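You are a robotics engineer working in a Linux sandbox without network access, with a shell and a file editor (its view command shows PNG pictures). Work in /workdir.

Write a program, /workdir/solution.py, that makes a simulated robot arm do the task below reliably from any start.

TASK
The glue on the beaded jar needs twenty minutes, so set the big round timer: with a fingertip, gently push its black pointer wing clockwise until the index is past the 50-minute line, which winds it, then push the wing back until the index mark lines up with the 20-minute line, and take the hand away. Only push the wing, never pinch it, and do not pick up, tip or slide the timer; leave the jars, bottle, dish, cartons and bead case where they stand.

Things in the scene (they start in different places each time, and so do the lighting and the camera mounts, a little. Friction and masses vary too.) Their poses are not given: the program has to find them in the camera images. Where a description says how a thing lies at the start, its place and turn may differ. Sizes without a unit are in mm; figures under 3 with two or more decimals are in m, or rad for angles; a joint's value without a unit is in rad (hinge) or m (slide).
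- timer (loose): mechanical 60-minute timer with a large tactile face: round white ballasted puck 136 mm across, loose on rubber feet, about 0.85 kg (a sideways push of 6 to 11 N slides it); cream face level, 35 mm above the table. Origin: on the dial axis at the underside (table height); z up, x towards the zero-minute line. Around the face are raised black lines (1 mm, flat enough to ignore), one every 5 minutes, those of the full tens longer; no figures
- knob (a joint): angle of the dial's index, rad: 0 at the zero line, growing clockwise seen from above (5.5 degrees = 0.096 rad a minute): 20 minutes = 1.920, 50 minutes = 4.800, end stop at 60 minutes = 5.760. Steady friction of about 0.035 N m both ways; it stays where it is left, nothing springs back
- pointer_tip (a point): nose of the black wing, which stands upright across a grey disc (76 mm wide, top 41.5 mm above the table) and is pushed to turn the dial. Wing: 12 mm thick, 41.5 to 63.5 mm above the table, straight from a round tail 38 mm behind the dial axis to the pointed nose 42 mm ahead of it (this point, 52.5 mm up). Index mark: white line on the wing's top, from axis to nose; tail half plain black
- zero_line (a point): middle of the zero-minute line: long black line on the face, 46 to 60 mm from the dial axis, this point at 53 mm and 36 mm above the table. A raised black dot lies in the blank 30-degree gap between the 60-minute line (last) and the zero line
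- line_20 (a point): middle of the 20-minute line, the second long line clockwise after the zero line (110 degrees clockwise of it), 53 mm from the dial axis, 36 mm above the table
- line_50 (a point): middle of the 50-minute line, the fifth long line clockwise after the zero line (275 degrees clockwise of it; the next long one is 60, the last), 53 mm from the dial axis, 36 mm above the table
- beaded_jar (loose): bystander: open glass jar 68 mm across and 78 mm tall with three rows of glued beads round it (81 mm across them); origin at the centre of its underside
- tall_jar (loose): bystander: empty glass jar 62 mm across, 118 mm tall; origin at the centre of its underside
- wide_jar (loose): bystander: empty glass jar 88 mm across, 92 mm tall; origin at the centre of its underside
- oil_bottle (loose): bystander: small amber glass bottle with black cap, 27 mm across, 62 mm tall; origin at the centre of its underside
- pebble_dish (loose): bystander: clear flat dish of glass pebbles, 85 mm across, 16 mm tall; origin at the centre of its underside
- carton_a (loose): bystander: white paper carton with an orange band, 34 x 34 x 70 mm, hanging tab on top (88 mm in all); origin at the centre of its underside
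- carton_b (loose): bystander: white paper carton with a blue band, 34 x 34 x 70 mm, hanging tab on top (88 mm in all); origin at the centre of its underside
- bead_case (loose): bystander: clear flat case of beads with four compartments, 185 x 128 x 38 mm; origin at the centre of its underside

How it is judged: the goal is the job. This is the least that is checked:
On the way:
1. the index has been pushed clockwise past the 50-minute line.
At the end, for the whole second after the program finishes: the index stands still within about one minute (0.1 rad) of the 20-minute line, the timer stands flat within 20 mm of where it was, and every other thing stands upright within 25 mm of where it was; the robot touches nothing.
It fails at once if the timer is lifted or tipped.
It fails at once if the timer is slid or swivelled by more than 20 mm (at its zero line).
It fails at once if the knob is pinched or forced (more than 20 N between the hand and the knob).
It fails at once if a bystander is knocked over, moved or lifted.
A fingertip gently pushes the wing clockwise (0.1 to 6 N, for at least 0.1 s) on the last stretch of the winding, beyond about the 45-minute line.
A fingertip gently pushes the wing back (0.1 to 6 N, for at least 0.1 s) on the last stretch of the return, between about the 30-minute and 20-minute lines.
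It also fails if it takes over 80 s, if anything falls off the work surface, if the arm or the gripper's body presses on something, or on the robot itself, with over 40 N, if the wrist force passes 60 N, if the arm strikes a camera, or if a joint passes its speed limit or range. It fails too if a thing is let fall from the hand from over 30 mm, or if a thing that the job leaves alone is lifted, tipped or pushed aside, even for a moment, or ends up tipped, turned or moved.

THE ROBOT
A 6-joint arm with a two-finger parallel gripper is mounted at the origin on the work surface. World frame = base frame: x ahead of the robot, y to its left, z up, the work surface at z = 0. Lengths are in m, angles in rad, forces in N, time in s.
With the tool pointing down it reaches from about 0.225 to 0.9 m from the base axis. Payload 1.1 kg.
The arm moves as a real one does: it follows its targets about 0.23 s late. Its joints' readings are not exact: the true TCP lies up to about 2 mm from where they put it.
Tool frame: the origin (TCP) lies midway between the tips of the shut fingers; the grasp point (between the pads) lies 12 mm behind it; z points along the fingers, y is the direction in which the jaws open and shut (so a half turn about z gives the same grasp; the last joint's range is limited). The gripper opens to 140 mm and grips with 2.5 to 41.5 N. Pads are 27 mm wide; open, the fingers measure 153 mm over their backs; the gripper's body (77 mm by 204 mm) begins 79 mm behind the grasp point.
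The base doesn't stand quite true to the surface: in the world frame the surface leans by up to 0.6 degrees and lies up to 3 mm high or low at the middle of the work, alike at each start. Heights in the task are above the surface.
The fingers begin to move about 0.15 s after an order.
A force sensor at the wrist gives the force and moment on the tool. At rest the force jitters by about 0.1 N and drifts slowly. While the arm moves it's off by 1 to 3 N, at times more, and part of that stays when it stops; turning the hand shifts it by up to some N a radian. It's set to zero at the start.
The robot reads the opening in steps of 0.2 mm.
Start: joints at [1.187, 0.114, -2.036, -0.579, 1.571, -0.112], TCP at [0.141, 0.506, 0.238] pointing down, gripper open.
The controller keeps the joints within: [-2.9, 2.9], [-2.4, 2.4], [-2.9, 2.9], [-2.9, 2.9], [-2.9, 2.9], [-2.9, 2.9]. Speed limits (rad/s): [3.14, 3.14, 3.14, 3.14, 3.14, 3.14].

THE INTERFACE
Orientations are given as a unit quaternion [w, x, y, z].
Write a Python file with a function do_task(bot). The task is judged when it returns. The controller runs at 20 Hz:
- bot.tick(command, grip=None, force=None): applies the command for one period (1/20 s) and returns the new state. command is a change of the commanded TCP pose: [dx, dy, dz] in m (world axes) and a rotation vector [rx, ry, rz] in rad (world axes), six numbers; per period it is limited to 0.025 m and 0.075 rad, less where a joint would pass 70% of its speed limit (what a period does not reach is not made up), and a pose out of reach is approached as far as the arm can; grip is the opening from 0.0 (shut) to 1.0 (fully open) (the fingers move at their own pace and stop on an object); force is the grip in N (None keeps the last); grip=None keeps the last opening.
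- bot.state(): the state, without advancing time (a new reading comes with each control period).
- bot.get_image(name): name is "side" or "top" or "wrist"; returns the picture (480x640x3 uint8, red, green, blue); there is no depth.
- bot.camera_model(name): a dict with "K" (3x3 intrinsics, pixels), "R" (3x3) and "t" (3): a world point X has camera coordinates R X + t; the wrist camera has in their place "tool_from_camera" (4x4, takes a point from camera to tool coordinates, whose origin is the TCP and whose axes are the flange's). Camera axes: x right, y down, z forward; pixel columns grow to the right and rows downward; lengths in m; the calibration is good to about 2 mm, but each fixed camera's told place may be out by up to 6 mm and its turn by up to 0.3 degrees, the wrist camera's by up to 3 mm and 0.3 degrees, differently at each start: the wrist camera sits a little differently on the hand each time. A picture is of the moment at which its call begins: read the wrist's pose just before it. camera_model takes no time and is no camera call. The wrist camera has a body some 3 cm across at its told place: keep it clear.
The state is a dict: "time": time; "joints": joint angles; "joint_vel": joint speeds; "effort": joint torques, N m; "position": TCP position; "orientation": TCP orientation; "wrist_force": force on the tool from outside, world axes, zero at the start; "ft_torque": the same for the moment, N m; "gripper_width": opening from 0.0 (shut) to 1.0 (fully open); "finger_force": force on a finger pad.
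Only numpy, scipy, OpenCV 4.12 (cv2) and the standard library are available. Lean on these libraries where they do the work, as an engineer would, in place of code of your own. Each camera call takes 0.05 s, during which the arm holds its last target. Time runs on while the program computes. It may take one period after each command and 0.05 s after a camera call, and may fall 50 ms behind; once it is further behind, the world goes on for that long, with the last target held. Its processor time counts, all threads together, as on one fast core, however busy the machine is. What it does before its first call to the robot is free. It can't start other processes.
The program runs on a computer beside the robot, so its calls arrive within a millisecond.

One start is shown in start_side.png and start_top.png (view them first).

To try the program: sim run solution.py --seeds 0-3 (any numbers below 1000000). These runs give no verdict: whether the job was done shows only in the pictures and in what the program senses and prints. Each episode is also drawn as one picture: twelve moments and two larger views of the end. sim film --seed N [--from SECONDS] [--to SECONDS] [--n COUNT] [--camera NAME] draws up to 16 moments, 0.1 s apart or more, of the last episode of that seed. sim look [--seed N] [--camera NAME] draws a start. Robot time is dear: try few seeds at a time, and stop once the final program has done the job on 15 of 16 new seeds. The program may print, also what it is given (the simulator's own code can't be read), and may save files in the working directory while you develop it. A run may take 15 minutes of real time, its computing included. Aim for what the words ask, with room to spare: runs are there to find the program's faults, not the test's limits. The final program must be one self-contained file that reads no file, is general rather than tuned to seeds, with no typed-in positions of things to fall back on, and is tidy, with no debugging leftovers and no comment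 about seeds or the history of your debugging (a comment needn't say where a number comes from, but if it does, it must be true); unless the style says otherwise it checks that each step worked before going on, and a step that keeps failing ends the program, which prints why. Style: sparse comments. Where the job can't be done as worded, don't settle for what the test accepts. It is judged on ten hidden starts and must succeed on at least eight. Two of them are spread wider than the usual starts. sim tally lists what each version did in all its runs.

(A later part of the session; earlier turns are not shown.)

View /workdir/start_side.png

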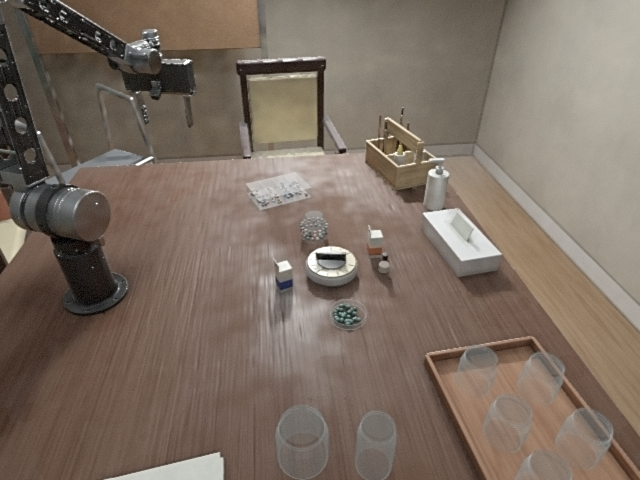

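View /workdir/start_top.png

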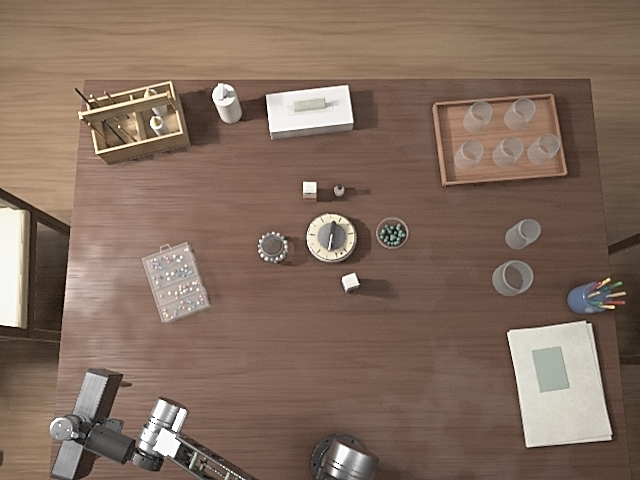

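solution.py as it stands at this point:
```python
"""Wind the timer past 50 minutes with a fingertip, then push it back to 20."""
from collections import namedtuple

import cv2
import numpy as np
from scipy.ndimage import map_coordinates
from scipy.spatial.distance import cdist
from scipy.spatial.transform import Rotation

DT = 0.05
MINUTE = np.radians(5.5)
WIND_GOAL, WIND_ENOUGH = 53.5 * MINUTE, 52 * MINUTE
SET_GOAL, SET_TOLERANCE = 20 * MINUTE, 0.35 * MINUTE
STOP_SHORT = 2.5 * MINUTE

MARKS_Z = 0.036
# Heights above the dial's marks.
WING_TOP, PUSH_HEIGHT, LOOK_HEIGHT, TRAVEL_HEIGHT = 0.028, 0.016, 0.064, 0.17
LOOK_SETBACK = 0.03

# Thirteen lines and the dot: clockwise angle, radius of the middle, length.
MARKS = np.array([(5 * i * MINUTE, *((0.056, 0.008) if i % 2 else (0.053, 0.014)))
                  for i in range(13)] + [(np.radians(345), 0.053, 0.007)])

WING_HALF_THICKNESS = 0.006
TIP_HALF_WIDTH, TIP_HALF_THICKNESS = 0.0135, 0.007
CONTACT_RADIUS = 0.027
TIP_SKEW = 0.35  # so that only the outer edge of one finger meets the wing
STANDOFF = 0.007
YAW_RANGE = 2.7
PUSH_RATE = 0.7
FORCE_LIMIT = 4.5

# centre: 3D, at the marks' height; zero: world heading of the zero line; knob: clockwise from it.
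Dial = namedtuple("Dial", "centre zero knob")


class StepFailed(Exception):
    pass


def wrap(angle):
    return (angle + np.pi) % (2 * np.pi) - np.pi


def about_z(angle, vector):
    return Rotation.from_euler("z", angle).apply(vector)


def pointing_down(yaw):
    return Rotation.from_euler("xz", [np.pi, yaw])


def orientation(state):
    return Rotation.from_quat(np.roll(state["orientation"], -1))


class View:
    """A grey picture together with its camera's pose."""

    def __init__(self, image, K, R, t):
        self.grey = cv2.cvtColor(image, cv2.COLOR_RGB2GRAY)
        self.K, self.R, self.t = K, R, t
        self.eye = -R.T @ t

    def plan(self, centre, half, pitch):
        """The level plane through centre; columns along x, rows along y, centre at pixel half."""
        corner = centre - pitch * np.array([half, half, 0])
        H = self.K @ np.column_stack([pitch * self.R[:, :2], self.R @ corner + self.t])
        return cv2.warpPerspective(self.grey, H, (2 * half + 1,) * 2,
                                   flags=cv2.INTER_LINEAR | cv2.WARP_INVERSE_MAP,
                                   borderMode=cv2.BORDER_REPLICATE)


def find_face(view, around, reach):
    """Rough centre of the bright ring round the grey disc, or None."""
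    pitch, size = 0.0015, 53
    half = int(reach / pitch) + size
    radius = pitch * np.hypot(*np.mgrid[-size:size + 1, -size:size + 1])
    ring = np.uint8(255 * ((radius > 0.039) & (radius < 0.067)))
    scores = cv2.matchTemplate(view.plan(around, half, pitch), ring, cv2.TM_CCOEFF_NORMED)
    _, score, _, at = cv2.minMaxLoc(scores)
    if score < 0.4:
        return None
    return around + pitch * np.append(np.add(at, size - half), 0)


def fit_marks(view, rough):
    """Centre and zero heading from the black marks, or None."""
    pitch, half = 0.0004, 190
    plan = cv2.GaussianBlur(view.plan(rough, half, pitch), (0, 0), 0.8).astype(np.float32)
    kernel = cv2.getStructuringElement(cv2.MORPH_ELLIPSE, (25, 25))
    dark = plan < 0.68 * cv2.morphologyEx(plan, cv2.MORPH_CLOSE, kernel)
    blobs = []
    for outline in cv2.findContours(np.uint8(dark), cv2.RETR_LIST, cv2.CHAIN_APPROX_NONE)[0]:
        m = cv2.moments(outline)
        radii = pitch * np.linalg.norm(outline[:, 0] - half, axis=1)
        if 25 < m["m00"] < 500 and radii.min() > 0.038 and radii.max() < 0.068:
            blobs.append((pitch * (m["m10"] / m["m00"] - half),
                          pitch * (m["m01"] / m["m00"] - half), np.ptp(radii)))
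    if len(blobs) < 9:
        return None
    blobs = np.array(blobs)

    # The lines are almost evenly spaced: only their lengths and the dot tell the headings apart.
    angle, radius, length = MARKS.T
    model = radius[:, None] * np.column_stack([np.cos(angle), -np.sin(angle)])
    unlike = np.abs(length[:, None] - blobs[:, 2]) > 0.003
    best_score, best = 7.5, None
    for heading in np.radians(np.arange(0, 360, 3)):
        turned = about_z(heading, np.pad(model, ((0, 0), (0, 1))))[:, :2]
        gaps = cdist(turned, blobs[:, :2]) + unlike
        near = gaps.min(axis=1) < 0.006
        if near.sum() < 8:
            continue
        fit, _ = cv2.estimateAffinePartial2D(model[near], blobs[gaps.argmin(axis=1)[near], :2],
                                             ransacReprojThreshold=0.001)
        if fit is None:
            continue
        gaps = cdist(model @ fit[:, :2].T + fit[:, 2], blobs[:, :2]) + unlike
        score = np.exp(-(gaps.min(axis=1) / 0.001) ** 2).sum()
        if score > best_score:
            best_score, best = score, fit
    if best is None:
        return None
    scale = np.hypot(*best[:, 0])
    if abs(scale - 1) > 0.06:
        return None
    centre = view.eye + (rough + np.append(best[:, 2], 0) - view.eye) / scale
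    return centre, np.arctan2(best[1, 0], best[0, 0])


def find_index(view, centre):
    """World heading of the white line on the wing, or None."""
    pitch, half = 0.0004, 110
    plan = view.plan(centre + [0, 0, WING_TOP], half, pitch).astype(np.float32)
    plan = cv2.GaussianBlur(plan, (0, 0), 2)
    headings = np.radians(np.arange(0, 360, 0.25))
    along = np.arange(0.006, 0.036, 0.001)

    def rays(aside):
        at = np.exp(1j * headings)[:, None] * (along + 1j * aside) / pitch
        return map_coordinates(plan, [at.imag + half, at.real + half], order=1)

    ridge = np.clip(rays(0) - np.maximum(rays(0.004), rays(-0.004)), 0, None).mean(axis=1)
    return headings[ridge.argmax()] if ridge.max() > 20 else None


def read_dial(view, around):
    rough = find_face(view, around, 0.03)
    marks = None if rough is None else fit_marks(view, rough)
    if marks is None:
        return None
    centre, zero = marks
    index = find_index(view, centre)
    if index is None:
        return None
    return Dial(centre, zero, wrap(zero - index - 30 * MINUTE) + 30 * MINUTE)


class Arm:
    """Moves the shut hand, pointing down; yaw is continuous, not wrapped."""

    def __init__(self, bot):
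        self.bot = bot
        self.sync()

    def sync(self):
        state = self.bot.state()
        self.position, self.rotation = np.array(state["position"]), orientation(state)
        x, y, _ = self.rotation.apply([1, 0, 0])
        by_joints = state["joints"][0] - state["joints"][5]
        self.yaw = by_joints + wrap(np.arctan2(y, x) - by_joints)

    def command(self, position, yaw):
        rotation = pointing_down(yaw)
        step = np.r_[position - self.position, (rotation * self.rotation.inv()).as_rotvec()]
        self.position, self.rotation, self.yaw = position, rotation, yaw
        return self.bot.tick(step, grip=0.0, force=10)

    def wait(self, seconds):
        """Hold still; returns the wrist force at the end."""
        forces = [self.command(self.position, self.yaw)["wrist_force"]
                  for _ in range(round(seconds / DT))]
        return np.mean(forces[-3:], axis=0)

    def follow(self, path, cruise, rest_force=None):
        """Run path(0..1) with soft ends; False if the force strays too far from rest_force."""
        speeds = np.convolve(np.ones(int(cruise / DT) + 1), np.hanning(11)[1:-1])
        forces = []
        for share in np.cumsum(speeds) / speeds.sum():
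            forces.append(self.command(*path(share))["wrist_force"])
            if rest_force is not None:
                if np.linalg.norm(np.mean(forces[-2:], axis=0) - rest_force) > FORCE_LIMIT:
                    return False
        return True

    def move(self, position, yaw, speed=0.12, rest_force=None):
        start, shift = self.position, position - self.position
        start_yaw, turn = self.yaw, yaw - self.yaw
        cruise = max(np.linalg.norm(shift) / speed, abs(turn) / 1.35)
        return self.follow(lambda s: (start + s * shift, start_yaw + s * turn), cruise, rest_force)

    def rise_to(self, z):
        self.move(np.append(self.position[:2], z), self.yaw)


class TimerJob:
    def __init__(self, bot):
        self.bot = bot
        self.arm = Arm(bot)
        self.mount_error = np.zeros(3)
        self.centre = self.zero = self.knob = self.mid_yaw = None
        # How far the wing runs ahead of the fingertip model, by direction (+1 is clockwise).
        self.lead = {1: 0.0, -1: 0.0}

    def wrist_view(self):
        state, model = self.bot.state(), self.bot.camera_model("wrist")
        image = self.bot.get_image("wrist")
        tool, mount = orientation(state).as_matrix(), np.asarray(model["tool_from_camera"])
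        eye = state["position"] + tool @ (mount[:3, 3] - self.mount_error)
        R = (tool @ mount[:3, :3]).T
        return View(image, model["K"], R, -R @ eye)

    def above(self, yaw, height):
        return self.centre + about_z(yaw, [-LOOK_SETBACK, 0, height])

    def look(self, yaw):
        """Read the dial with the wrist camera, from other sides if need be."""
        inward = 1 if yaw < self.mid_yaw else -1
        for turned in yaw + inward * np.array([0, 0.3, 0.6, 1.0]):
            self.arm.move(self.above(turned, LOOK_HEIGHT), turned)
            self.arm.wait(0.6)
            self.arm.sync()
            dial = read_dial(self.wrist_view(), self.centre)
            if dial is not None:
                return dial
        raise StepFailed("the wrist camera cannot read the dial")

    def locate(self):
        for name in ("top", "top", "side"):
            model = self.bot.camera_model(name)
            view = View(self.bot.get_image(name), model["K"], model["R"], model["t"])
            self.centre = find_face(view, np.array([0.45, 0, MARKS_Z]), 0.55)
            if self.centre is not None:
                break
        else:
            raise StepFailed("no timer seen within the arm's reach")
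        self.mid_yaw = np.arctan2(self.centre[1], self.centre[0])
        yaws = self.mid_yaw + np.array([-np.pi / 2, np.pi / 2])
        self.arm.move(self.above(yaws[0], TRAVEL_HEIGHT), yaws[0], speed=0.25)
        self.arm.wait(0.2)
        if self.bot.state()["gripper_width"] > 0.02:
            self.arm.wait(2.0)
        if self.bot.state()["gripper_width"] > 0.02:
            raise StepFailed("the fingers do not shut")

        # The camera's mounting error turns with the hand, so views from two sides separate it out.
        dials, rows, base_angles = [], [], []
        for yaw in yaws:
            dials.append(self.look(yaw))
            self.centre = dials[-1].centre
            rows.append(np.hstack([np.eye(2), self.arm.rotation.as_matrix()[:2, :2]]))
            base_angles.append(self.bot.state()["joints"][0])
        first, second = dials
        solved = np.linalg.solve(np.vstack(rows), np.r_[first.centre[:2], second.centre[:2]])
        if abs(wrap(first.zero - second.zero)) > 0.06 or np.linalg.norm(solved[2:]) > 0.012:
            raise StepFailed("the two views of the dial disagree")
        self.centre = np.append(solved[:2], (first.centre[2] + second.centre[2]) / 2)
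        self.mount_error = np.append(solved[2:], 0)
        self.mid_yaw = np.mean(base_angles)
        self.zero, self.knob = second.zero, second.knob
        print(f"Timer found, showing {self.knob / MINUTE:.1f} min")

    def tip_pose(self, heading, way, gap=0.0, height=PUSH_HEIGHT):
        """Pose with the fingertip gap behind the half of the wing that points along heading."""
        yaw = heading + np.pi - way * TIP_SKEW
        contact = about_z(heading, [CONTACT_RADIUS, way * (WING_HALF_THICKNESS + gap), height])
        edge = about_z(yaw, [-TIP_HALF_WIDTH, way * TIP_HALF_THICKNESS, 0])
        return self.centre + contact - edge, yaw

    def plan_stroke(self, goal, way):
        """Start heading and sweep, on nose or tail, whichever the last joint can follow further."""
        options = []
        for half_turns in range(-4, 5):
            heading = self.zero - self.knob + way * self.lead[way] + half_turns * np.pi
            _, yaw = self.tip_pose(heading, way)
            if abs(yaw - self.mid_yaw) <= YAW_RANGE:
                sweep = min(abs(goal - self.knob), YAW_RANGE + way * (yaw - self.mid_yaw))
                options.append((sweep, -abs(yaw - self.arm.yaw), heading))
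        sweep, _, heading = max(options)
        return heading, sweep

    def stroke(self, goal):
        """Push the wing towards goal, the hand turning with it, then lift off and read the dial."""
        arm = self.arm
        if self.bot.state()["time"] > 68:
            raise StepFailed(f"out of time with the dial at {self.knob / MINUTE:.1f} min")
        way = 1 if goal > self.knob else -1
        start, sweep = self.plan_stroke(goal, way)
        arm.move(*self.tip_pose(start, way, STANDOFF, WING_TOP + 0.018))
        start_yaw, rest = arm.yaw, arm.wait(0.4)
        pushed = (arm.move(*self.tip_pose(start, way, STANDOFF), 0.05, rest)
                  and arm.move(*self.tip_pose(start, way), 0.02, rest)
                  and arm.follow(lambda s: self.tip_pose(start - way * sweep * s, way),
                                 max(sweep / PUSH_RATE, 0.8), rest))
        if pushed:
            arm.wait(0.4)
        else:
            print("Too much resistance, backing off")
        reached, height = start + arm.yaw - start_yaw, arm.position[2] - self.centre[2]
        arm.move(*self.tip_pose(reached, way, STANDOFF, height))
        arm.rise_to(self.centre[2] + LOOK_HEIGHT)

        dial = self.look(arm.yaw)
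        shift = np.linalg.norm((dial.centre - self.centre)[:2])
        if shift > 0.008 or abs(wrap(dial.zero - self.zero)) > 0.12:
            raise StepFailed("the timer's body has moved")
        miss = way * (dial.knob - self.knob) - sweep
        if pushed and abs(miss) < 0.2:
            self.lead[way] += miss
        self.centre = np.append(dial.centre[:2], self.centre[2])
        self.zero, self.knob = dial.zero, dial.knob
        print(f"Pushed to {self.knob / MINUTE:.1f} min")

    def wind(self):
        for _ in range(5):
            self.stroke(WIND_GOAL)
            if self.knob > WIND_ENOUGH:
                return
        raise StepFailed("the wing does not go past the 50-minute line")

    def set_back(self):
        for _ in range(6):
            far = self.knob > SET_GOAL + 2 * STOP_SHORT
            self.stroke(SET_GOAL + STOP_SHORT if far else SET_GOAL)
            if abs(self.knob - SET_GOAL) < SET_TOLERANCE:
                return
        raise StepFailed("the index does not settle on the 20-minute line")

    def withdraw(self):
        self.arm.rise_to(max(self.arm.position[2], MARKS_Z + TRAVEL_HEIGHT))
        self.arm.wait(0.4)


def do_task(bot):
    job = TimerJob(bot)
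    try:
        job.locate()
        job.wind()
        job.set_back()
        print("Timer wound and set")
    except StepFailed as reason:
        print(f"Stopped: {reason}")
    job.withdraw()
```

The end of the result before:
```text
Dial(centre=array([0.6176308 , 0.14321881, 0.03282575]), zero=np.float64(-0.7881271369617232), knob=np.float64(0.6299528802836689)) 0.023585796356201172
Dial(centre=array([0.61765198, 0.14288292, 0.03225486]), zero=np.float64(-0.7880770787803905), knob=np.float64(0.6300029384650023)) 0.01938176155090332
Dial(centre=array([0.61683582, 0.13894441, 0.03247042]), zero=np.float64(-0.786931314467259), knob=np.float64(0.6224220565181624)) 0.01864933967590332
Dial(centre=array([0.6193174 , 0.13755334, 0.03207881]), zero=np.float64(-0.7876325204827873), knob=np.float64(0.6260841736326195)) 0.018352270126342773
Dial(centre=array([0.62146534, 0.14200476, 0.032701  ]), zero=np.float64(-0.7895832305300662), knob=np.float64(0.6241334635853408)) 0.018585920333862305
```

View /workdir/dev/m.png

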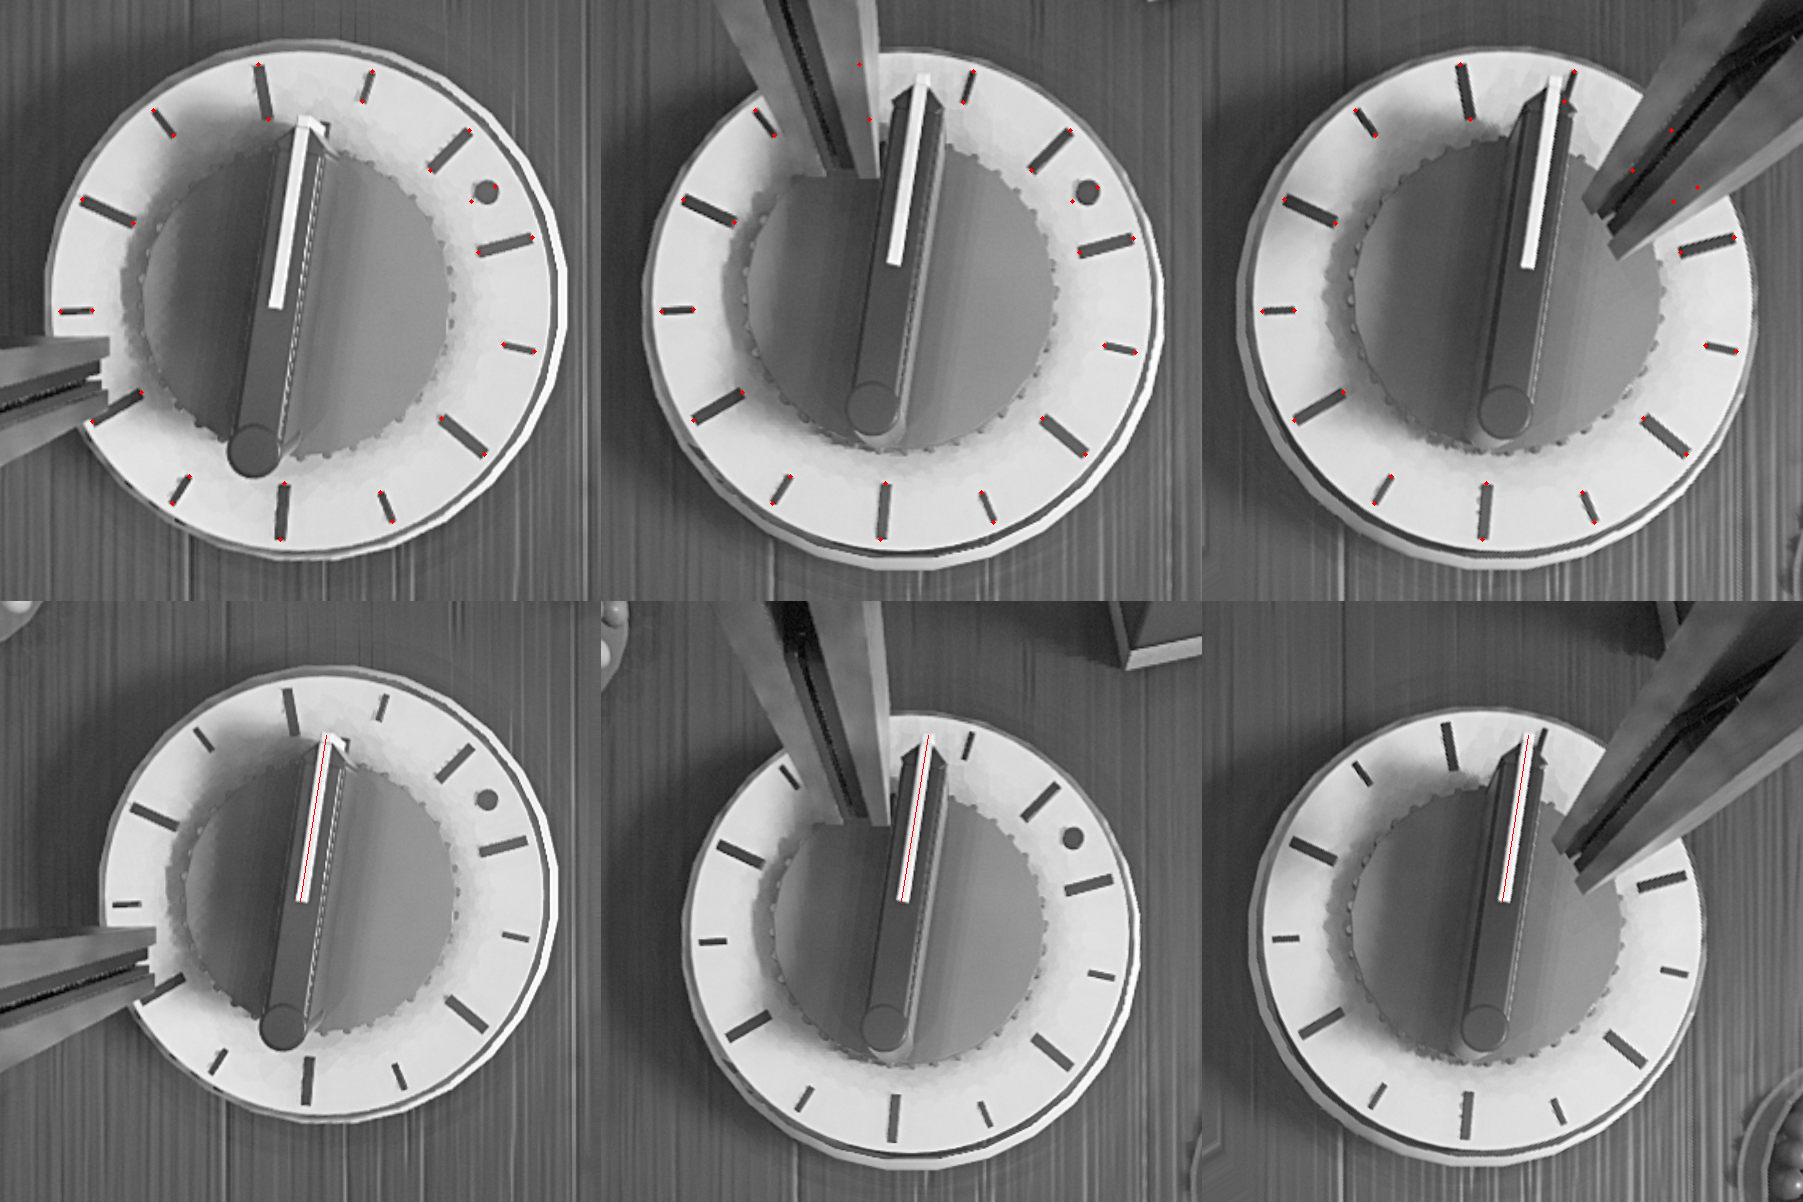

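```bash
cd /workdir; python3 - <<'E'
s=open('solution.py').read()
def r(a,b):
    global s
    assert s.count(a)==1,a
    s=s.replace(a,b)
r("0.053, 0.007)","0.054, 0.006)")
r('''def fit_marks(view, rough):
    """Centre and zero heading from the black marks, or None."""''','''def fit_marks(view, rough, known_zero):
    """Centre and zero heading from the black marks, or None."""''')
r("    # The lines are almost evenly spaced: only their lengths and the dot tell the headings apart.\n","")
r('''    for heading in np.radians(np.arange(0, 360, 3)):
''','''    for heading in np.radians(np.arange(0, 360, 3)):
        if known_zero is not None and abs(wrap(heading - known_zero)) > 0.25:
            continue
''')
r('''        score = np.exp(''','''        # The lines repeat every ten minutes, so a first reading needs the dot.
        if known_zero is None and gaps[-1].min() > 0.002:
            continue
        score = np.exp(''')
r("def read_dial(view, around):","def read_dial(view, around, known_zero):")
r("fit_marks(view, rough)\n","fit_marks(view, rough, known_zero)\n")
r("self.wrist_view(), self.centre)","self.wrist_view(), self.centre, self.zero)")
r("self.centre = dials[-1].centre","self.centre, self.zero, self.knob = dials[-1]")
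r("        self.zero, self.knob = second.zero, second.knob\n","")
open('solution.py','w').write(s)
E
cat > dev/tail.py <<'E'

import pickle
np.set_printoptions(precision=4,suppress=True)
_do=do_task;_rd=read_dial;_fo=Arm.follow;LOG=[];V=[]
def read_dial(v,a,z):
    d=_rd(v,a,z);V.append((v.grey,v.K,v.R,v.t,a,z));print('   t=%.1f'%LOG[-1]['time'],d and (d.centre,round(float(d.zero),4),round(float(d.knob/MINUTE),2)));return d
def fo(self,p,c,rest_force=None):
    n=len(LOG);r=_fo(self,p,c,rest_force)
    if rest_force is not None:
        f=np.linalg.norm(np.array([s['wrist_force'] for s in LOG[n:]])-rest_force,axis=1)
        print('      F med %.1f max %.1f pad %.1f j6 %.2f'%(np.median(f),f.max(),max(s['finger_force'] for s in LOG[n:]),LOG[-1]['joints'][5]),end='')
    return r
Arm.follow=fo
class B:
    def __init__(s,b): s.b=b
    def __getattr__(s,n): return getattr(s.b,n)
    def tick(s,*a,**k):
        r=s.b.tick(*a,**k);LOG.append(r);return r
def do_task(bot):
    _do(B(bot));pickle.dump((LOG,V),open('dev/log_%d.pkl'%(V[0][1][0,0]*1000),'wb'))
E
cat solution.py dev/tail.py > logged.py; sim run logged.py --seeds 0-1
```

```text
seed 0: ran (60.85 s)
  peaks (forces smoothed over 0.04 s; joint_speed as a share of its limit): {'wrist_N': 2.42, 'joint_speed': 0.44}
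  printed:
       t=5.2 (array([ 0.5518, -0.011 ,  0.0327]), -1.7636, 10.99)
       t=8.6 (array([ 0.5521, -0.015 ,  0.0326]), -1.7614, 11.11)
    Timer found, showing 11.1 min
          F med 0.5 max 1.2 pad 0.0 j6 -0.15      F med 0.7 max 0.9 pad 0.0 j6 -0.14      F med 2.4 max 3.4 pad 0.8 j6 2.69   t=19.9 (array([ 0.552 , -0.0129,  0.0324]), -1.7627, 39.96)
    Pushed to 40.0 min
          F med 0.6 max 1.1 pad 0.0 j6 -0.50      F med 0.6 max 0.9 pad 0.0 j6 -0.49      F med 2.1 max 3.0 pad 0.8 j6 0.79   t=30.2 (array([ 0.5519, -0.013 ,  0.0327]), -1.7632, 53.54)
    Pushed to 53.5 min
          F med 0.4 max 0.9 pad 0.0 j6 0.19      F med 0.6 max 0.9 pad 0.0 j6 0.18      F med 2.3 max 3.4 pad 0.9 j6 -2.70   t=41.0 (array([ 0.552 , -0.0131,  0.0325]), -1.7621, 24.32)
    Pushed to 24.3 min
          F med 0.5 max 1.1 pad 0.0 j6 0.49      F med 0.5 max 0.9 pad 0.0 j6 0.48      F med 2.2 max 3.1 pad 0.7 j6 0.10   t=50.2 (array([ 0.552, -0.013,  0.033]), -1.7626, 19.64)
    Pushed to 19.6 min
          F med 0.5 max 1.0 pad 0.0 j6 0.71      F med 0.5 max 0.9 pad 0.0 j6 0.72      F med 1.4 max 2.2 pad 0.7 j6 0.76   t=57.8 (array([ 0.5519, -0.013 ,  0.0328]), -1.7631, 20.0)
    Pushed to 20.0 min
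    Timer wound and set
seed 1: ran (52.4 s)
  peaks (forces smoothed over 0.04 s; joint_speed as a share of its limit): {'wrist_N': 2.35, 'joint_speed': 0.44}
  printed:
       t=4.8 (array([0.6211, 0.1427, 0.0322]), -0.7893, 6.5)
       t=8.2 (array([0.6172, 0.1384, 0.0323]), -0.7871, 6.48)
    Timer found, showing 6.5 min
          F med 0.5 max 1.3 pad 0.0 j6 -1.28      F med 0.4 max 0.7 pad 0.0 j6 -1.28      F med 2.1 max 3.5 pad 0.9 j6 2.67   t=20.4 (array([0.6192, 0.1405, 0.0319]), -0.7888, 47.56)
    Pushed to 47.6 min
          F med 0.6 max 1.2 pad 0.0 j6 -0.50      F med 0.4 max 0.7 pad 0.0 j6 -0.49      F med 2.1 max 2.8 pad 0.7 j6 0.04   t=29.7 (array([0.6192, 0.1406, 0.0323]), -0.7883, 53.61)
    Pushed to 53.6 min
          F med 0.5 max 0.9 pad 0.0 j6 2.54      F med 0.4 max 0.9 pad 0.0 j6 2.55      F med 1.9 max 3.3 pad 0.8 j6 -0.33   t=42.0 (array([0.6192, 0.1406, 0.0323]), -0.7879, 22.79)
    Pushed to 22.8 min
          F med 0.5 max 0.9 pad 0.0 j6 -0.38      F med 0.5 max 0.8 pad 0.0 j6 -0.38      F med 1.4 max 2.2 pad 0.8 j6 -0.64   t=49.3 (array([0.6192, 0.1406, 0.0322]), -0.7877, 19.79)
    Pushed to 19.8 min
    Timer wound and set
seed 0 drawn, picture: /workdir/pics/film_4_0.png
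seed 1 drawn, picture: /workdir/pics/film_4_1.png
2 run
```

View /workdir/pics/film_4_0.png

```bash
cd /workdir; cat > dev/show.py <<'E'
import sys; sys.path.insert(0,'.')
from solution import *
import glob,pickle
np.set_printoptions(precision=2,suppress=True)
rows=[]
for f in sorted(glob.glob('dev/log_*.pkl')):
    L,V=pickle.load(open(f,'rb')); rows.append(np.hstack([V[1][0],V[3][0],V[-1][0]]))
    for s in L[230:420:6]: print('%.1f'%s['time'],s['position']*1e3,orientation(s).inv().apply(s['wrist_force']),round(s['finger_force'],2),round(s['gripper_width'],4))
cv2.imwrite('dev/m.png',np.vstack(rows))
E
python3 dev/show.py
```

View /workdir/dev/m.png

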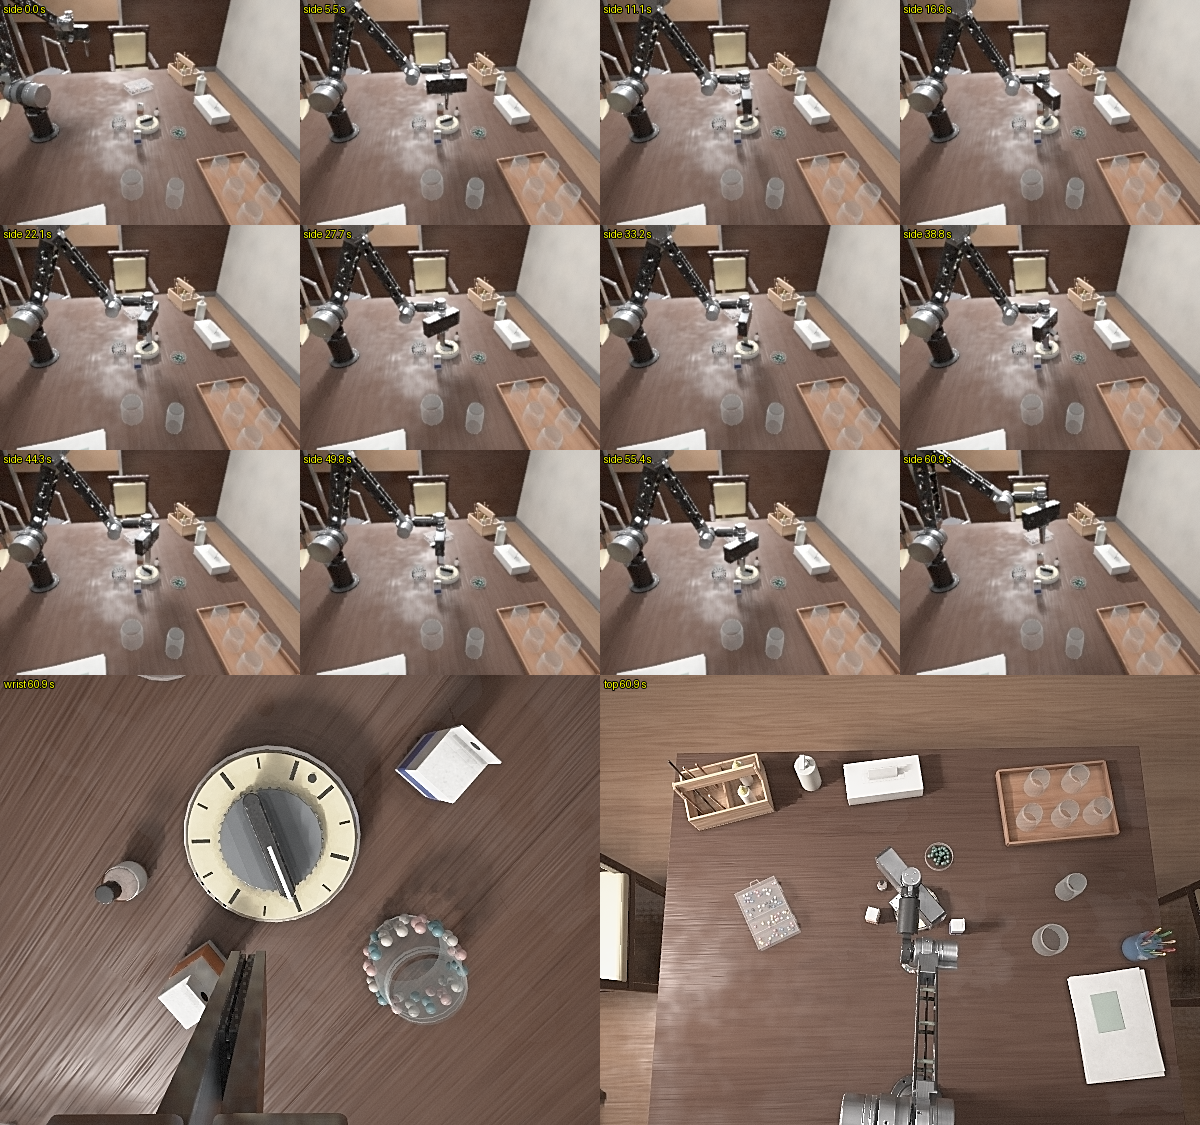

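```text
11.7 [543.38 -41.18  50.11] [0.28 0.56 0.24] 0.0 0.0029
12.0 [543.23 -41.1   48.97] [0.65 0.6  0.23] 0.0 0.0029
12.3 [541.62 -36.66  47.97] [-0.16 -0.04  0.39] 0.0 0.0029
12.6 [541.27 -34.72  48.49] [0.91 0.3  0.07] 0.12 0.0029
12.9 [539.23 -33.73  48.59] [1.01 1.53 1.32] 0.65 0.0029
13.2 [535.52 -30.9   48.59] [1.2  1.67 0.5 ] 0.67 0.0029
13.5 [532.2  -27.16  48.57] [0.96 1.39 0.58] 0.68 0.0029
13.8 [529.7  -22.77  48.54] [ 1.54  2.47 -0.43] 0.7 0.0029
14.1 [528.17 -17.95  48.51] [ 0.87  1.79 -1.12] 0.72 0.0029
14.4 [527.65 -12.91  48.47] [ 2.31  1.58 -0.28] 0.74 0.0029
14.7 [527.77  -7.99  48.48] [2.36 1.   0.13] 0.6 0.0029
15.0 [529.02  -3.2   48.71] [2.23 1.57 1.38] 0.64 0.0029
15.3 [531.45   1.27  48.64] [1.84 1.53 0.86] 0.7 0.0029
15.6 [534.8    5.2   48.59] [1.72 0.96 0.23] 0.74 0.0029
15.9 [538.87   8.35  48.56] [0.8  1.46 0.88] 0.77 0.0029
16.2 [543.5   10.6   48.54] [1.16 1.44 1.26] 0.81 0.0029
16.5 [548.51  11.79  48.57] [0.3  1.92 1.12] 0.84 0.0029
16.8 [552.4   11.88  48.66] [0.25 1.61 1.24] 0.79 0.0029
17.1 [553.98  11.44  48.64] [0.85 1.2  0.62] 0.67 0.0029
17.4 [554.24  11.34  48.62] [1.75 0.8  0.75] 0.64 0.0029
17.7 [551.82  13.9   48.59] [1.16 0.05 0.2 ] 0.0 0.0029
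18.0 [550.32  15.98  51.61] [0.75 0.14 0.21] 0.0 0.0029
18.3 [550.04  16.29  74.06] [ 0.11 -0.9  -0.21] 0.0 0.0029
18.6 [550.47  16.3   93.65] [ 1.23 -0.01 -0.04] 0.0 0.0029
18.9 [554.56  14.49  96.95] [ 0.61 -0.15  0.27] 0.0 0.0029
19.2 [572.6    1.77  96.61] [ 0.99 -0.4  -0.39] 0.0 0.0029
19.5 [579.54  -3.18  96.6 ] [ 0.76 -0.2   0.05] 0.0 0.0029
19.8 [580.32  -3.6   96.69] [ 0.45  0.23 -0.22] 0.0 0.0029
20.1 [580.41  -3.82  96.65] [ 0.57 -0.56 -0.24] 0.0 0.0029
20.4 [579.47  -6.25  95.96] [0.94 0.47 0.32] 0.0 0.0029
20.8 [576.25 -10.85  93.66] [1.5  0.54 0.67] 0.0 0.0029
21.1 [572.87 -15.78  91.32] [1.14 0.73 0.01] 0.0 0.0029
```

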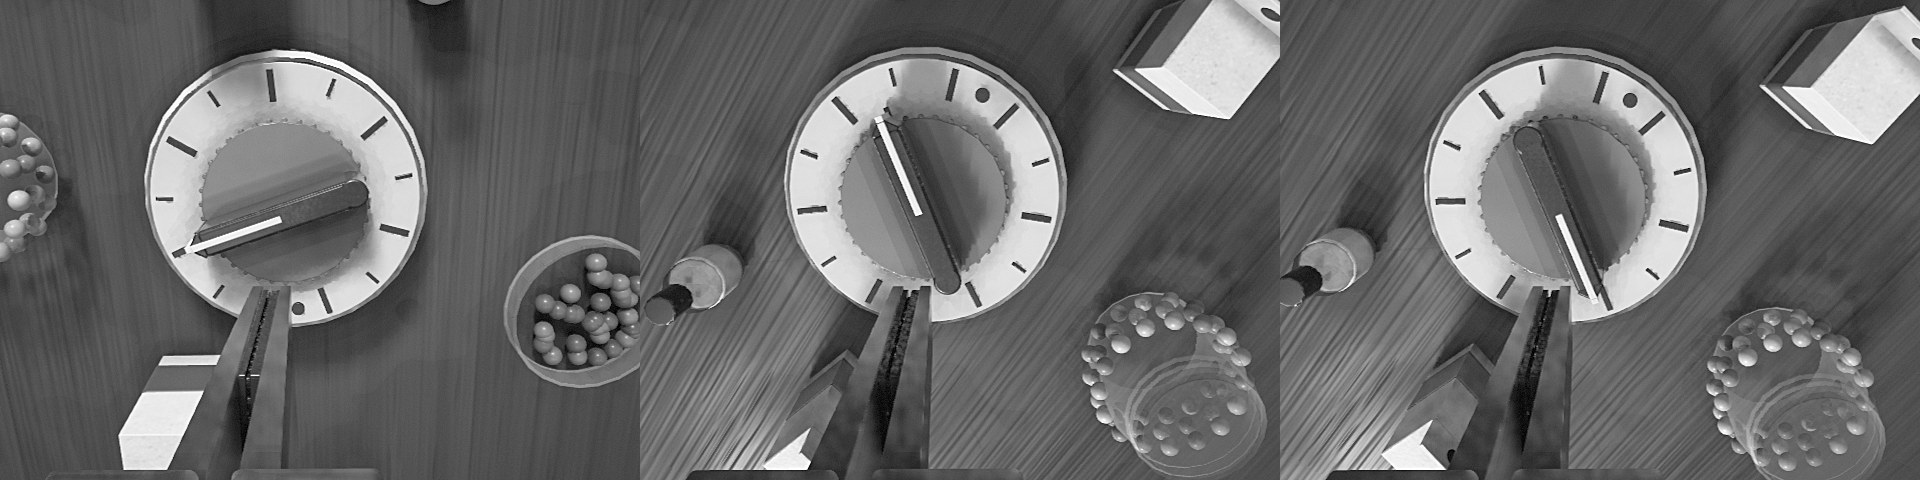

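```bash
cd /workdir; python3 - <<'E'
s=open('solution.py').read()
def r(a,b):
    global s
    assert s.count(a)==1,a
    s=s.replace(a,b)
r("STOP_SHORT = 2.5 * MINUTE","STOP_SHORT, FINE_SWEEP = 2.5 * MINUTE, 8 * MINUTE")
r("FORCE_LIMIT = 4.5","WRIST_LIMIT, PAD_LIMIT = 5.0, 2.2")
r("SET_GOAL + 2 * STOP_SHORT","SET_GOAL + FINE_SWEEP")
r("if pushed and abs(miss)","if pushed and sweep < FINE_SWEEP and abs(miss)")
r("> 68:","> 66:")
r('''False if the force strays too far from rest_force."""''','''given rest_force, stop with False on a hard touch."""''')
r('''            forces.append(self.command(*path(share))["wrist_force"])
''','''            state = self.command(*path(share))
            forces.append(state["wrist_force"])
''')
r('''                if np.linalg.norm(np.mean(forces[-2:], axis=0) - rest_force) > FORCE_LIMIT:
''','''                load = np.linalg.norm(np.mean(forces[-2:], axis=0) - rest_force)
                if load > WRIST_LIMIT or state["finger_force"] > PAD_LIMIT:
''')
open('solution.py','w').write(s)
E
sim run solution.py --seeds 100-103
```

```text
seed 100: ran (53.55 s)
  peaks (forces smoothed over 0.04 s; joint_speed as a share of its limit): {'wrist_N': 2.4, 'joint_speed': 0.44}
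  printed:
    Timer found, showing 6.6 min
    Pushed to 41.8 min
    Pushed to 53.6 min
    Pushed to 26.3 min
    Pushed to 20.2 min
    Timer wound and set
seed 101: ran (52.95 s)
  peaks (forces smoothed over 0.04 s; joint_speed as a share of its limit): {'wrist_N': 2.43, 'joint_speed': 0.44}
  printed:
    Timer found, showing 11.3 min
    Pushed to 42.4 min
    Pushed to 53.4 min
    Pushed to 26.6 min
    Pushed to 20.0 min
    Timer wound and set
seed 102: ran (43.35 s)
  peaks (forces smoothed over 0.04 s; joint_speed as a share of its limit): {'wrist_N': 2.57, 'joint_speed': 0.45}
  printed:
    Timer found, showing 3.3 min
    Pushed to 53.5 min
    Pushed to 22.7 min
    Pushed to 20.1 min
    Timer wound and set
seed 103: ran (53.9 s)
  peaks (forces smoothed over 0.04 s; joint_speed as a share of its limit): {'wrist_N': 2.42, 'joint_speed': 0.44}
  printed:
    Timer found, showing 8.5 min
    Pushed to 40.1 min
    Pushed to 53.2 min
    Pushed to 24.5 min
    Pushed to 20.1 min
    Timer wound and set
seed 100 drawn, picture: /workdir/pics/film_8_100.png
seed 101 drawn, picture: /workdir/pics/film_8_101.png
seed 102 drawn, picture: /workdir/pics/film_8_102.png
seed 103 drawn, picture: /workdir/pics/film_8_103.png
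4 run
```

```bash
cd /workdir; sim run solution.py --seeds 104-109
```

```text
seed 104: ran (60.05 s)
  peaks (forces smoothed over 0.04 s; joint_speed as a share of its limit): {'wrist_N': 2.32, 'joint_speed': 0.44}
  printed:
    Timer found, showing 10.8 min
    Pushed to 43.8 min
    Pushed to 53.5 min
    Pushed to 28.2 min
    Pushed to 22.6 min
    Pushed to 20.0 min
    Timer wound and set
seed 105: ran (52.15 s)
  peaks (forces smoothed over 0.04 s; joint_speed as a share of its limit): {'wrist_N': 2.33, 'joint_speed': 0.44}
  printed:
    Timer found, showing 8.3 min
    Pushed to 46.3 min
    Pushed to 53.4 min
    Pushed to 22.9 min
    Pushed to 20.1 min
    Timer wound and set
seed 106: ran (54.05 s)
  peaks (forces smoothed over 0.04 s; joint_speed as a share of its limit): {'wrist_N': 2.39, 'joint_speed': 0.44}
  printed:
    Timer found, showing 3.0 min
    Pushed to 43.2 min
    Pushed to 53.4 min
    Pushed to 27.7 min
    Pushed to 20.3 min
    Timer wound and set
seed 107: ran (43.45 s)
  peaks (forces smoothed over 0.04 s; joint_speed as a share of its limit): {'wrist_N': 2.43, 'joint_speed': 0.44}
  printed:
    Timer found, showing 5.3 min
    Pushed to 53.5 min
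    Pushed to 22.6 min
    Pushed to 20.0 min
    Timer wound and set
seed 108: ran (42.5 s)
  peaks (forces smoothed over 0.04 s; joint_speed as a share of its limit): {'wrist_N': 2.45, 'joint_speed': 0.44}
  printed:
    Timer found, showing 11.6 min
    Pushed to 53.6 min
    Pushed to 22.9 min
    Pushed to 20.2 min
    Timer wound and set
seed 109: ran (59.45 s)
  peaks (forces smoothed over 0.04 s; joint_speed as a share of its limit): {'wrist_N': 2.3, 'joint_speed': 0.44}
  printed:
    Timer found, showing 12.0 min
    Pushed to 44.5 min
    Pushed to 53.4 min
    Pushed to 28.7 min
    Pushed to 22.8 min
    Pushed to 19.9 min
    Timer wound and set
seed 104 drawn, picture: /workdir/pics/film_14_104.png
seed 105 drawn, picture: /workdir/pics/film_14_105.png
seed 106 drawn, picture: /workdir/pics/film_14_106.png
seed 107 drawn, picture: /workdir/pics/film_14_107.png
seed 108 drawn, picture: /workdir/pics/film_14_108.png
seed 109 drawn, picture: /workdir/pics/film_14_109.png
6 run
```

```bash
cd /workdir; sim run solution.py --seeds 110-115; sim tally; python3 -c "
import cv2,numpy as np,glob
I=[cv2.imread(glob.glob(f'pics/film_*_{i}.png')[0])[675:1075,50:550] for i in range(100,116)]
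cv2.imwrite('dev/m.png',np.vstack([np.hstack(I[k:k+4]) for k in range(0,16,4)]))"
```

View /workdir/dev/m.png

```text
seed 110: ran (52.1 s)
  peaks (forces smoothed over 0.04 s; joint_speed as a share of its limit): {'wrist_N': 2.35, 'joint_speed': 0.44}
  printed:
    Timer found, showing 7.1 min
    Pushed to 33.6 min
    Pushed to 53.6 min
    Pushed to 22.7 min
    Pushed to 20.0 min
    Timer wound and set
seed 111: ran (43.15 s)
  peaks (forces smoothed over 0.04 s; joint_speed as a share of its limit): {'wrist_N': 2.66, 'joint_speed': 0.44}
  printed:
    Timer found, showing 4.8 min
    Pushed to 52.3 min
    Pushed to 22.6 min
    Pushed to 20.1 min
    Timer wound and set
seed 112: ran (52.15 s)
  peaks (forces smoothed over 0.04 s; joint_speed as a share of its limit): {'wrist_N': 2.49, 'joint_speed': 0.44}
  printed:
    Timer found, showing 9.9 min
    Pushed to 46.5 min
    Pushed to 53.3 min
    Pushed to 22.9 min
    Pushed to 20.2 min
    Timer wound and set
seed 113: ran (42.3 s)
  peaks (forces smoothed over 0.04 s; joint_speed as a share of its limit): {'wrist_N': 2.5, 'joint_speed': 0.45}
  printed:
    Timer found, showing 12.3 min
    Pushed to 53.8 min
    Pushed to 22.8 min
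    Pushed to 20.2 min
    Timer wound and set
seed 114: ran (42.5 s)
  peaks (forces smoothed over 0.04 s; joint_speed as a share of its limit): {'wrist_N': 2.41, 'joint_speed': 0.44}
  printed:
    Timer found, showing 9.5 min
    Pushed to 53.6 min
    Pushed to 22.8 min
    Pushed to 20.0 min
    Timer wound and set
seed 115: ran (53.65 s)
  peaks (forces smoothed over 0.04 s; joint_speed as a share of its limit): {'wrist_N': 2.64, 'joint_speed': 0.44}
  printed:
    Timer found, showing 4.5 min
    Pushed to 51.0 min
    Pushed to 53.6 min
    Pushed to 22.7 min
    Pushed to 19.9 min
    Timer wound and set
seed 110 drawn, picture: /workdir/pics/film_20_110.png
seed 111 drawn, picture: /workdir/pics/film_20_111.png
seed 112 drawn, picture: /workdir/pics/film_20_112.png
seed 113 drawn, picture: /workdir/pics/film_20_113.png
seed 114 drawn, picture: /workdir/pics/film_20_114.png
seed 115 drawn, picture: /workdir/pics/film_20_115.png
6 run
version 1, probe.py: 1 runs, on seeds 0; peak wrist force 0 N, highest fall 0 mm, largest shift of a thing to be left alone 0 mm
version 2, probe.py: 1 runs, on seeds 1; peak wrist force 0 N, highest fall 0 mm, largest shift of a thing to be left alone 0 mm
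version 3, logged.py: 2 runs, on seeds 0-1; peak wrist force 2 N, highest fall 0 mm, largest shift of a thing to be left alone 0 mm
version 4, solution.py as it stands: 16 runs, on seeds 100-115; peak wrist force 3 N, highest fall 0 mm, largest shift of a thing to be left alone 0 mm
```

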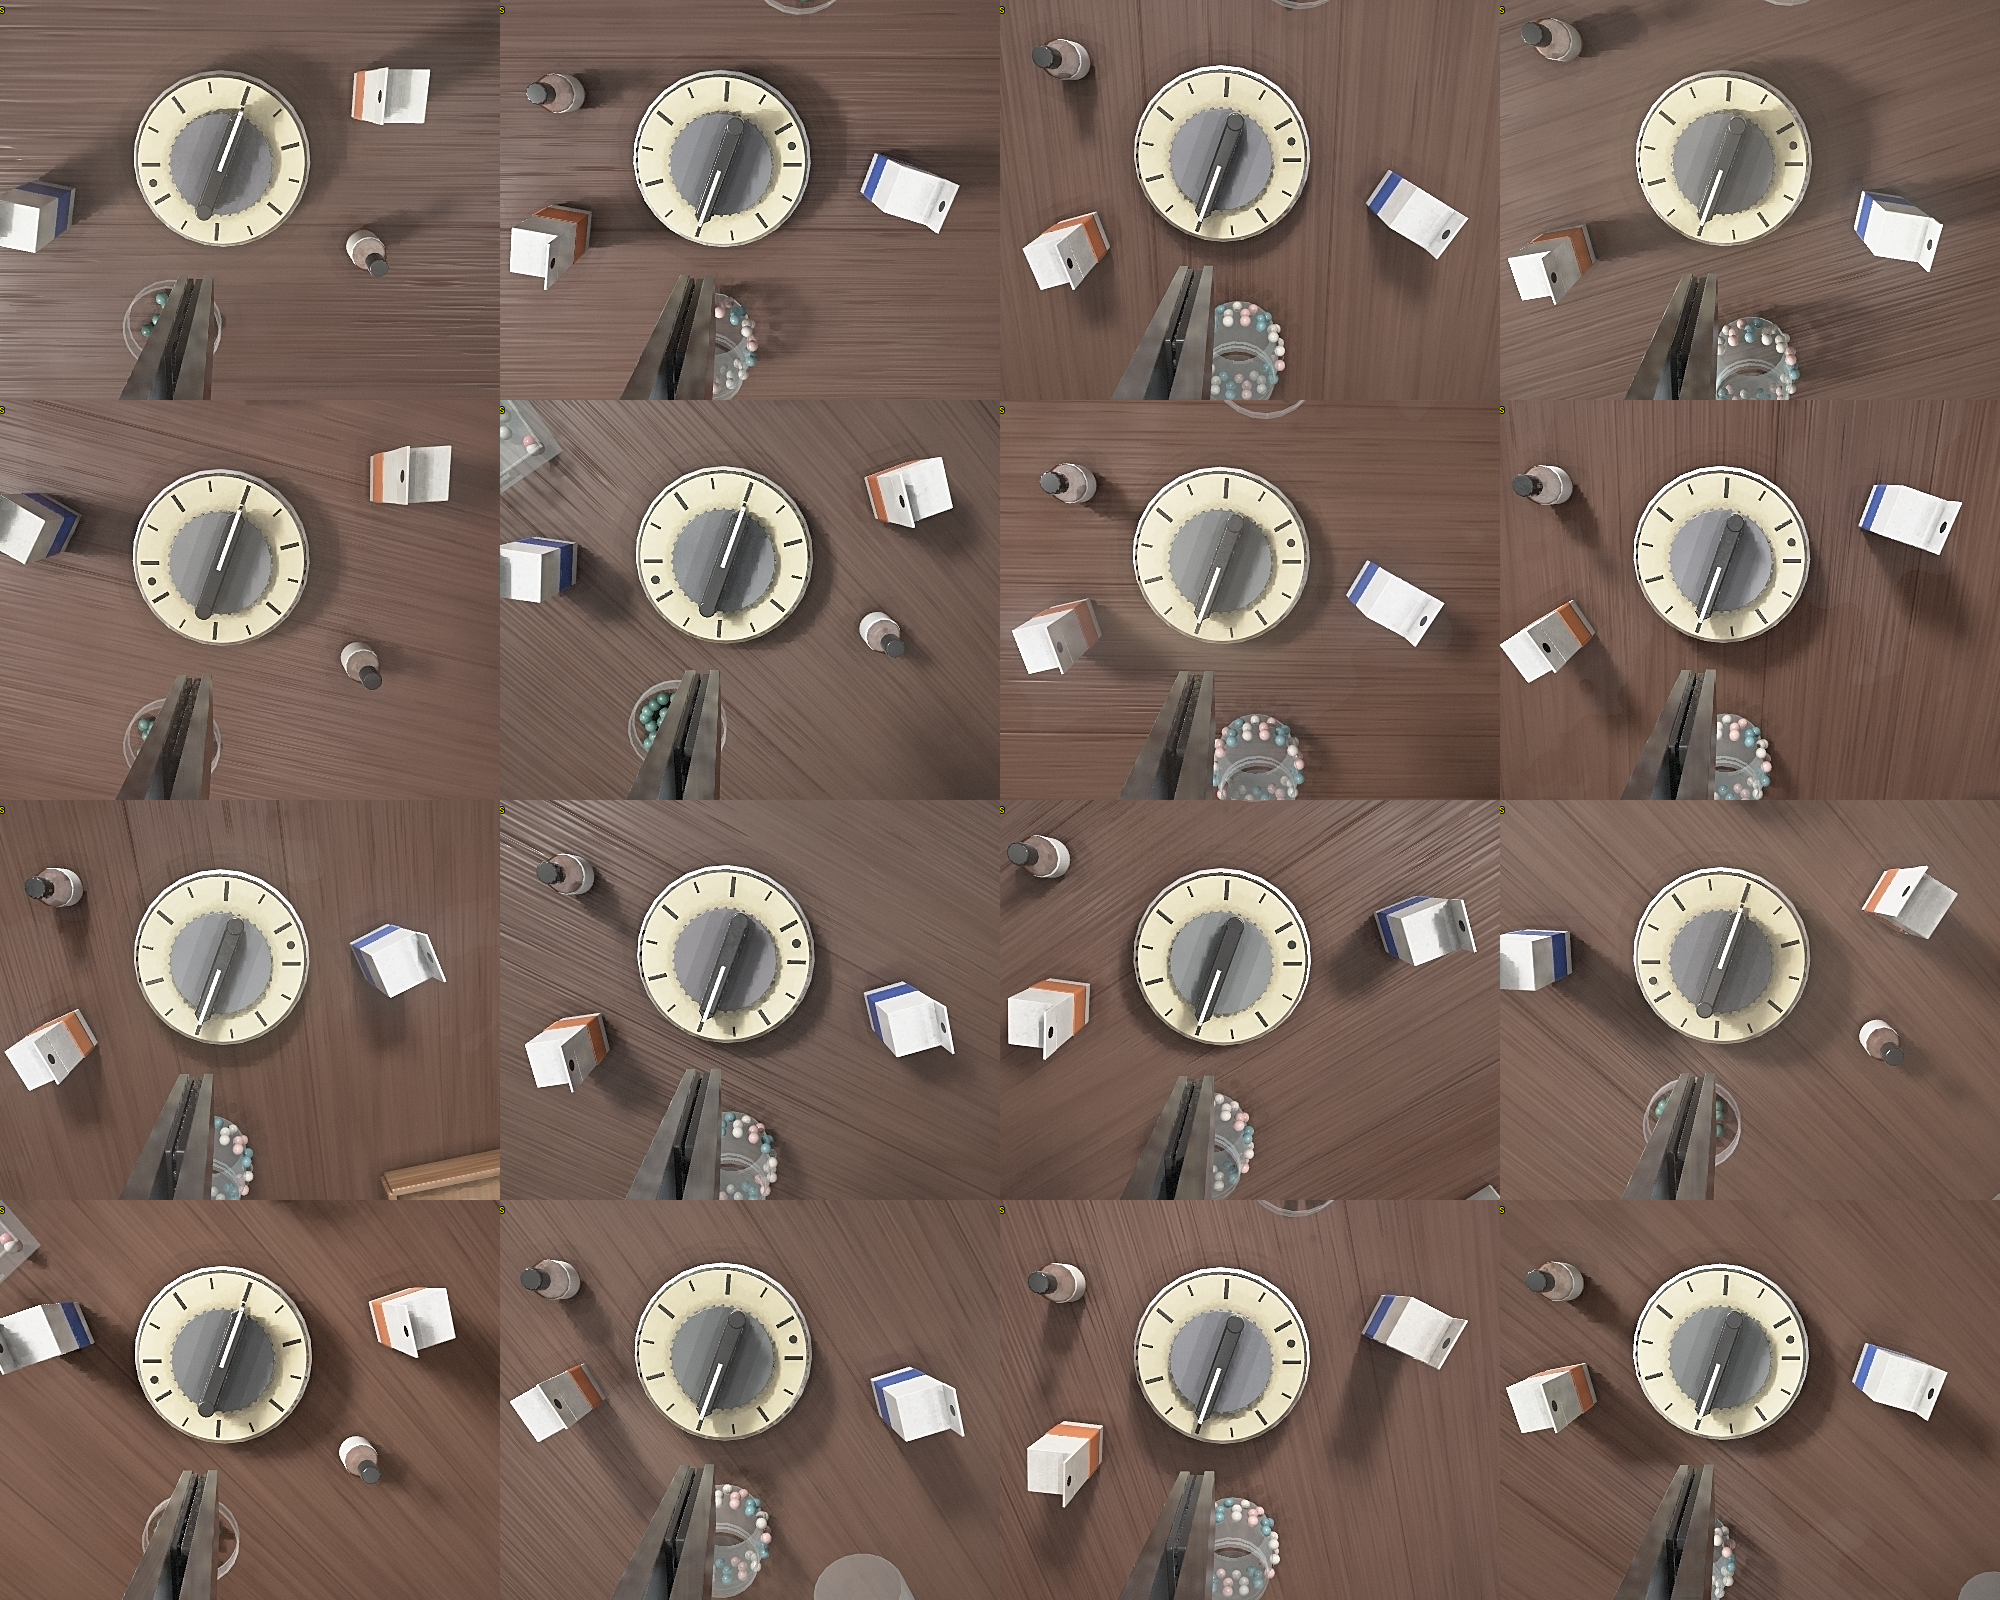

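```bash
cd /workdir; rm -rf dev probe.py logged.py __pycache__; ls; grep -n "#\|print" solution.py
```

```text
pics
solution.py
start_side.png
start_top.png
17:# Heights above the dial's marks.
21:# Thirteen lines and the dot: clockwise angle, radius of the middle, length.
28:TIP_SKEW = 0.35  # so that only the outer edge of one finger meets the wing
34:# centre: 3D, at the marks' height; zero: world heading of the zero line; knob: clockwise from it.
122:        # The lines repeat every ten minutes, so a first reading needs the dot.
220:        # How far the wing runs ahead of the fingertip model, by direction (+1 is clockwise).
264:        # The camera's mounting error turns with the hand, so views from two sides separate it out.
278:        print(f"Timer found, showing {self.knob / MINUTE:.1f} min")
315:            print("Too much resistance, backing off")
329:        print(f"Pushed to {self.knob / MINUTE:.1f} min")
357:        print("Timer wound and set")
359:        print(f"Stopped: {reason}")
```

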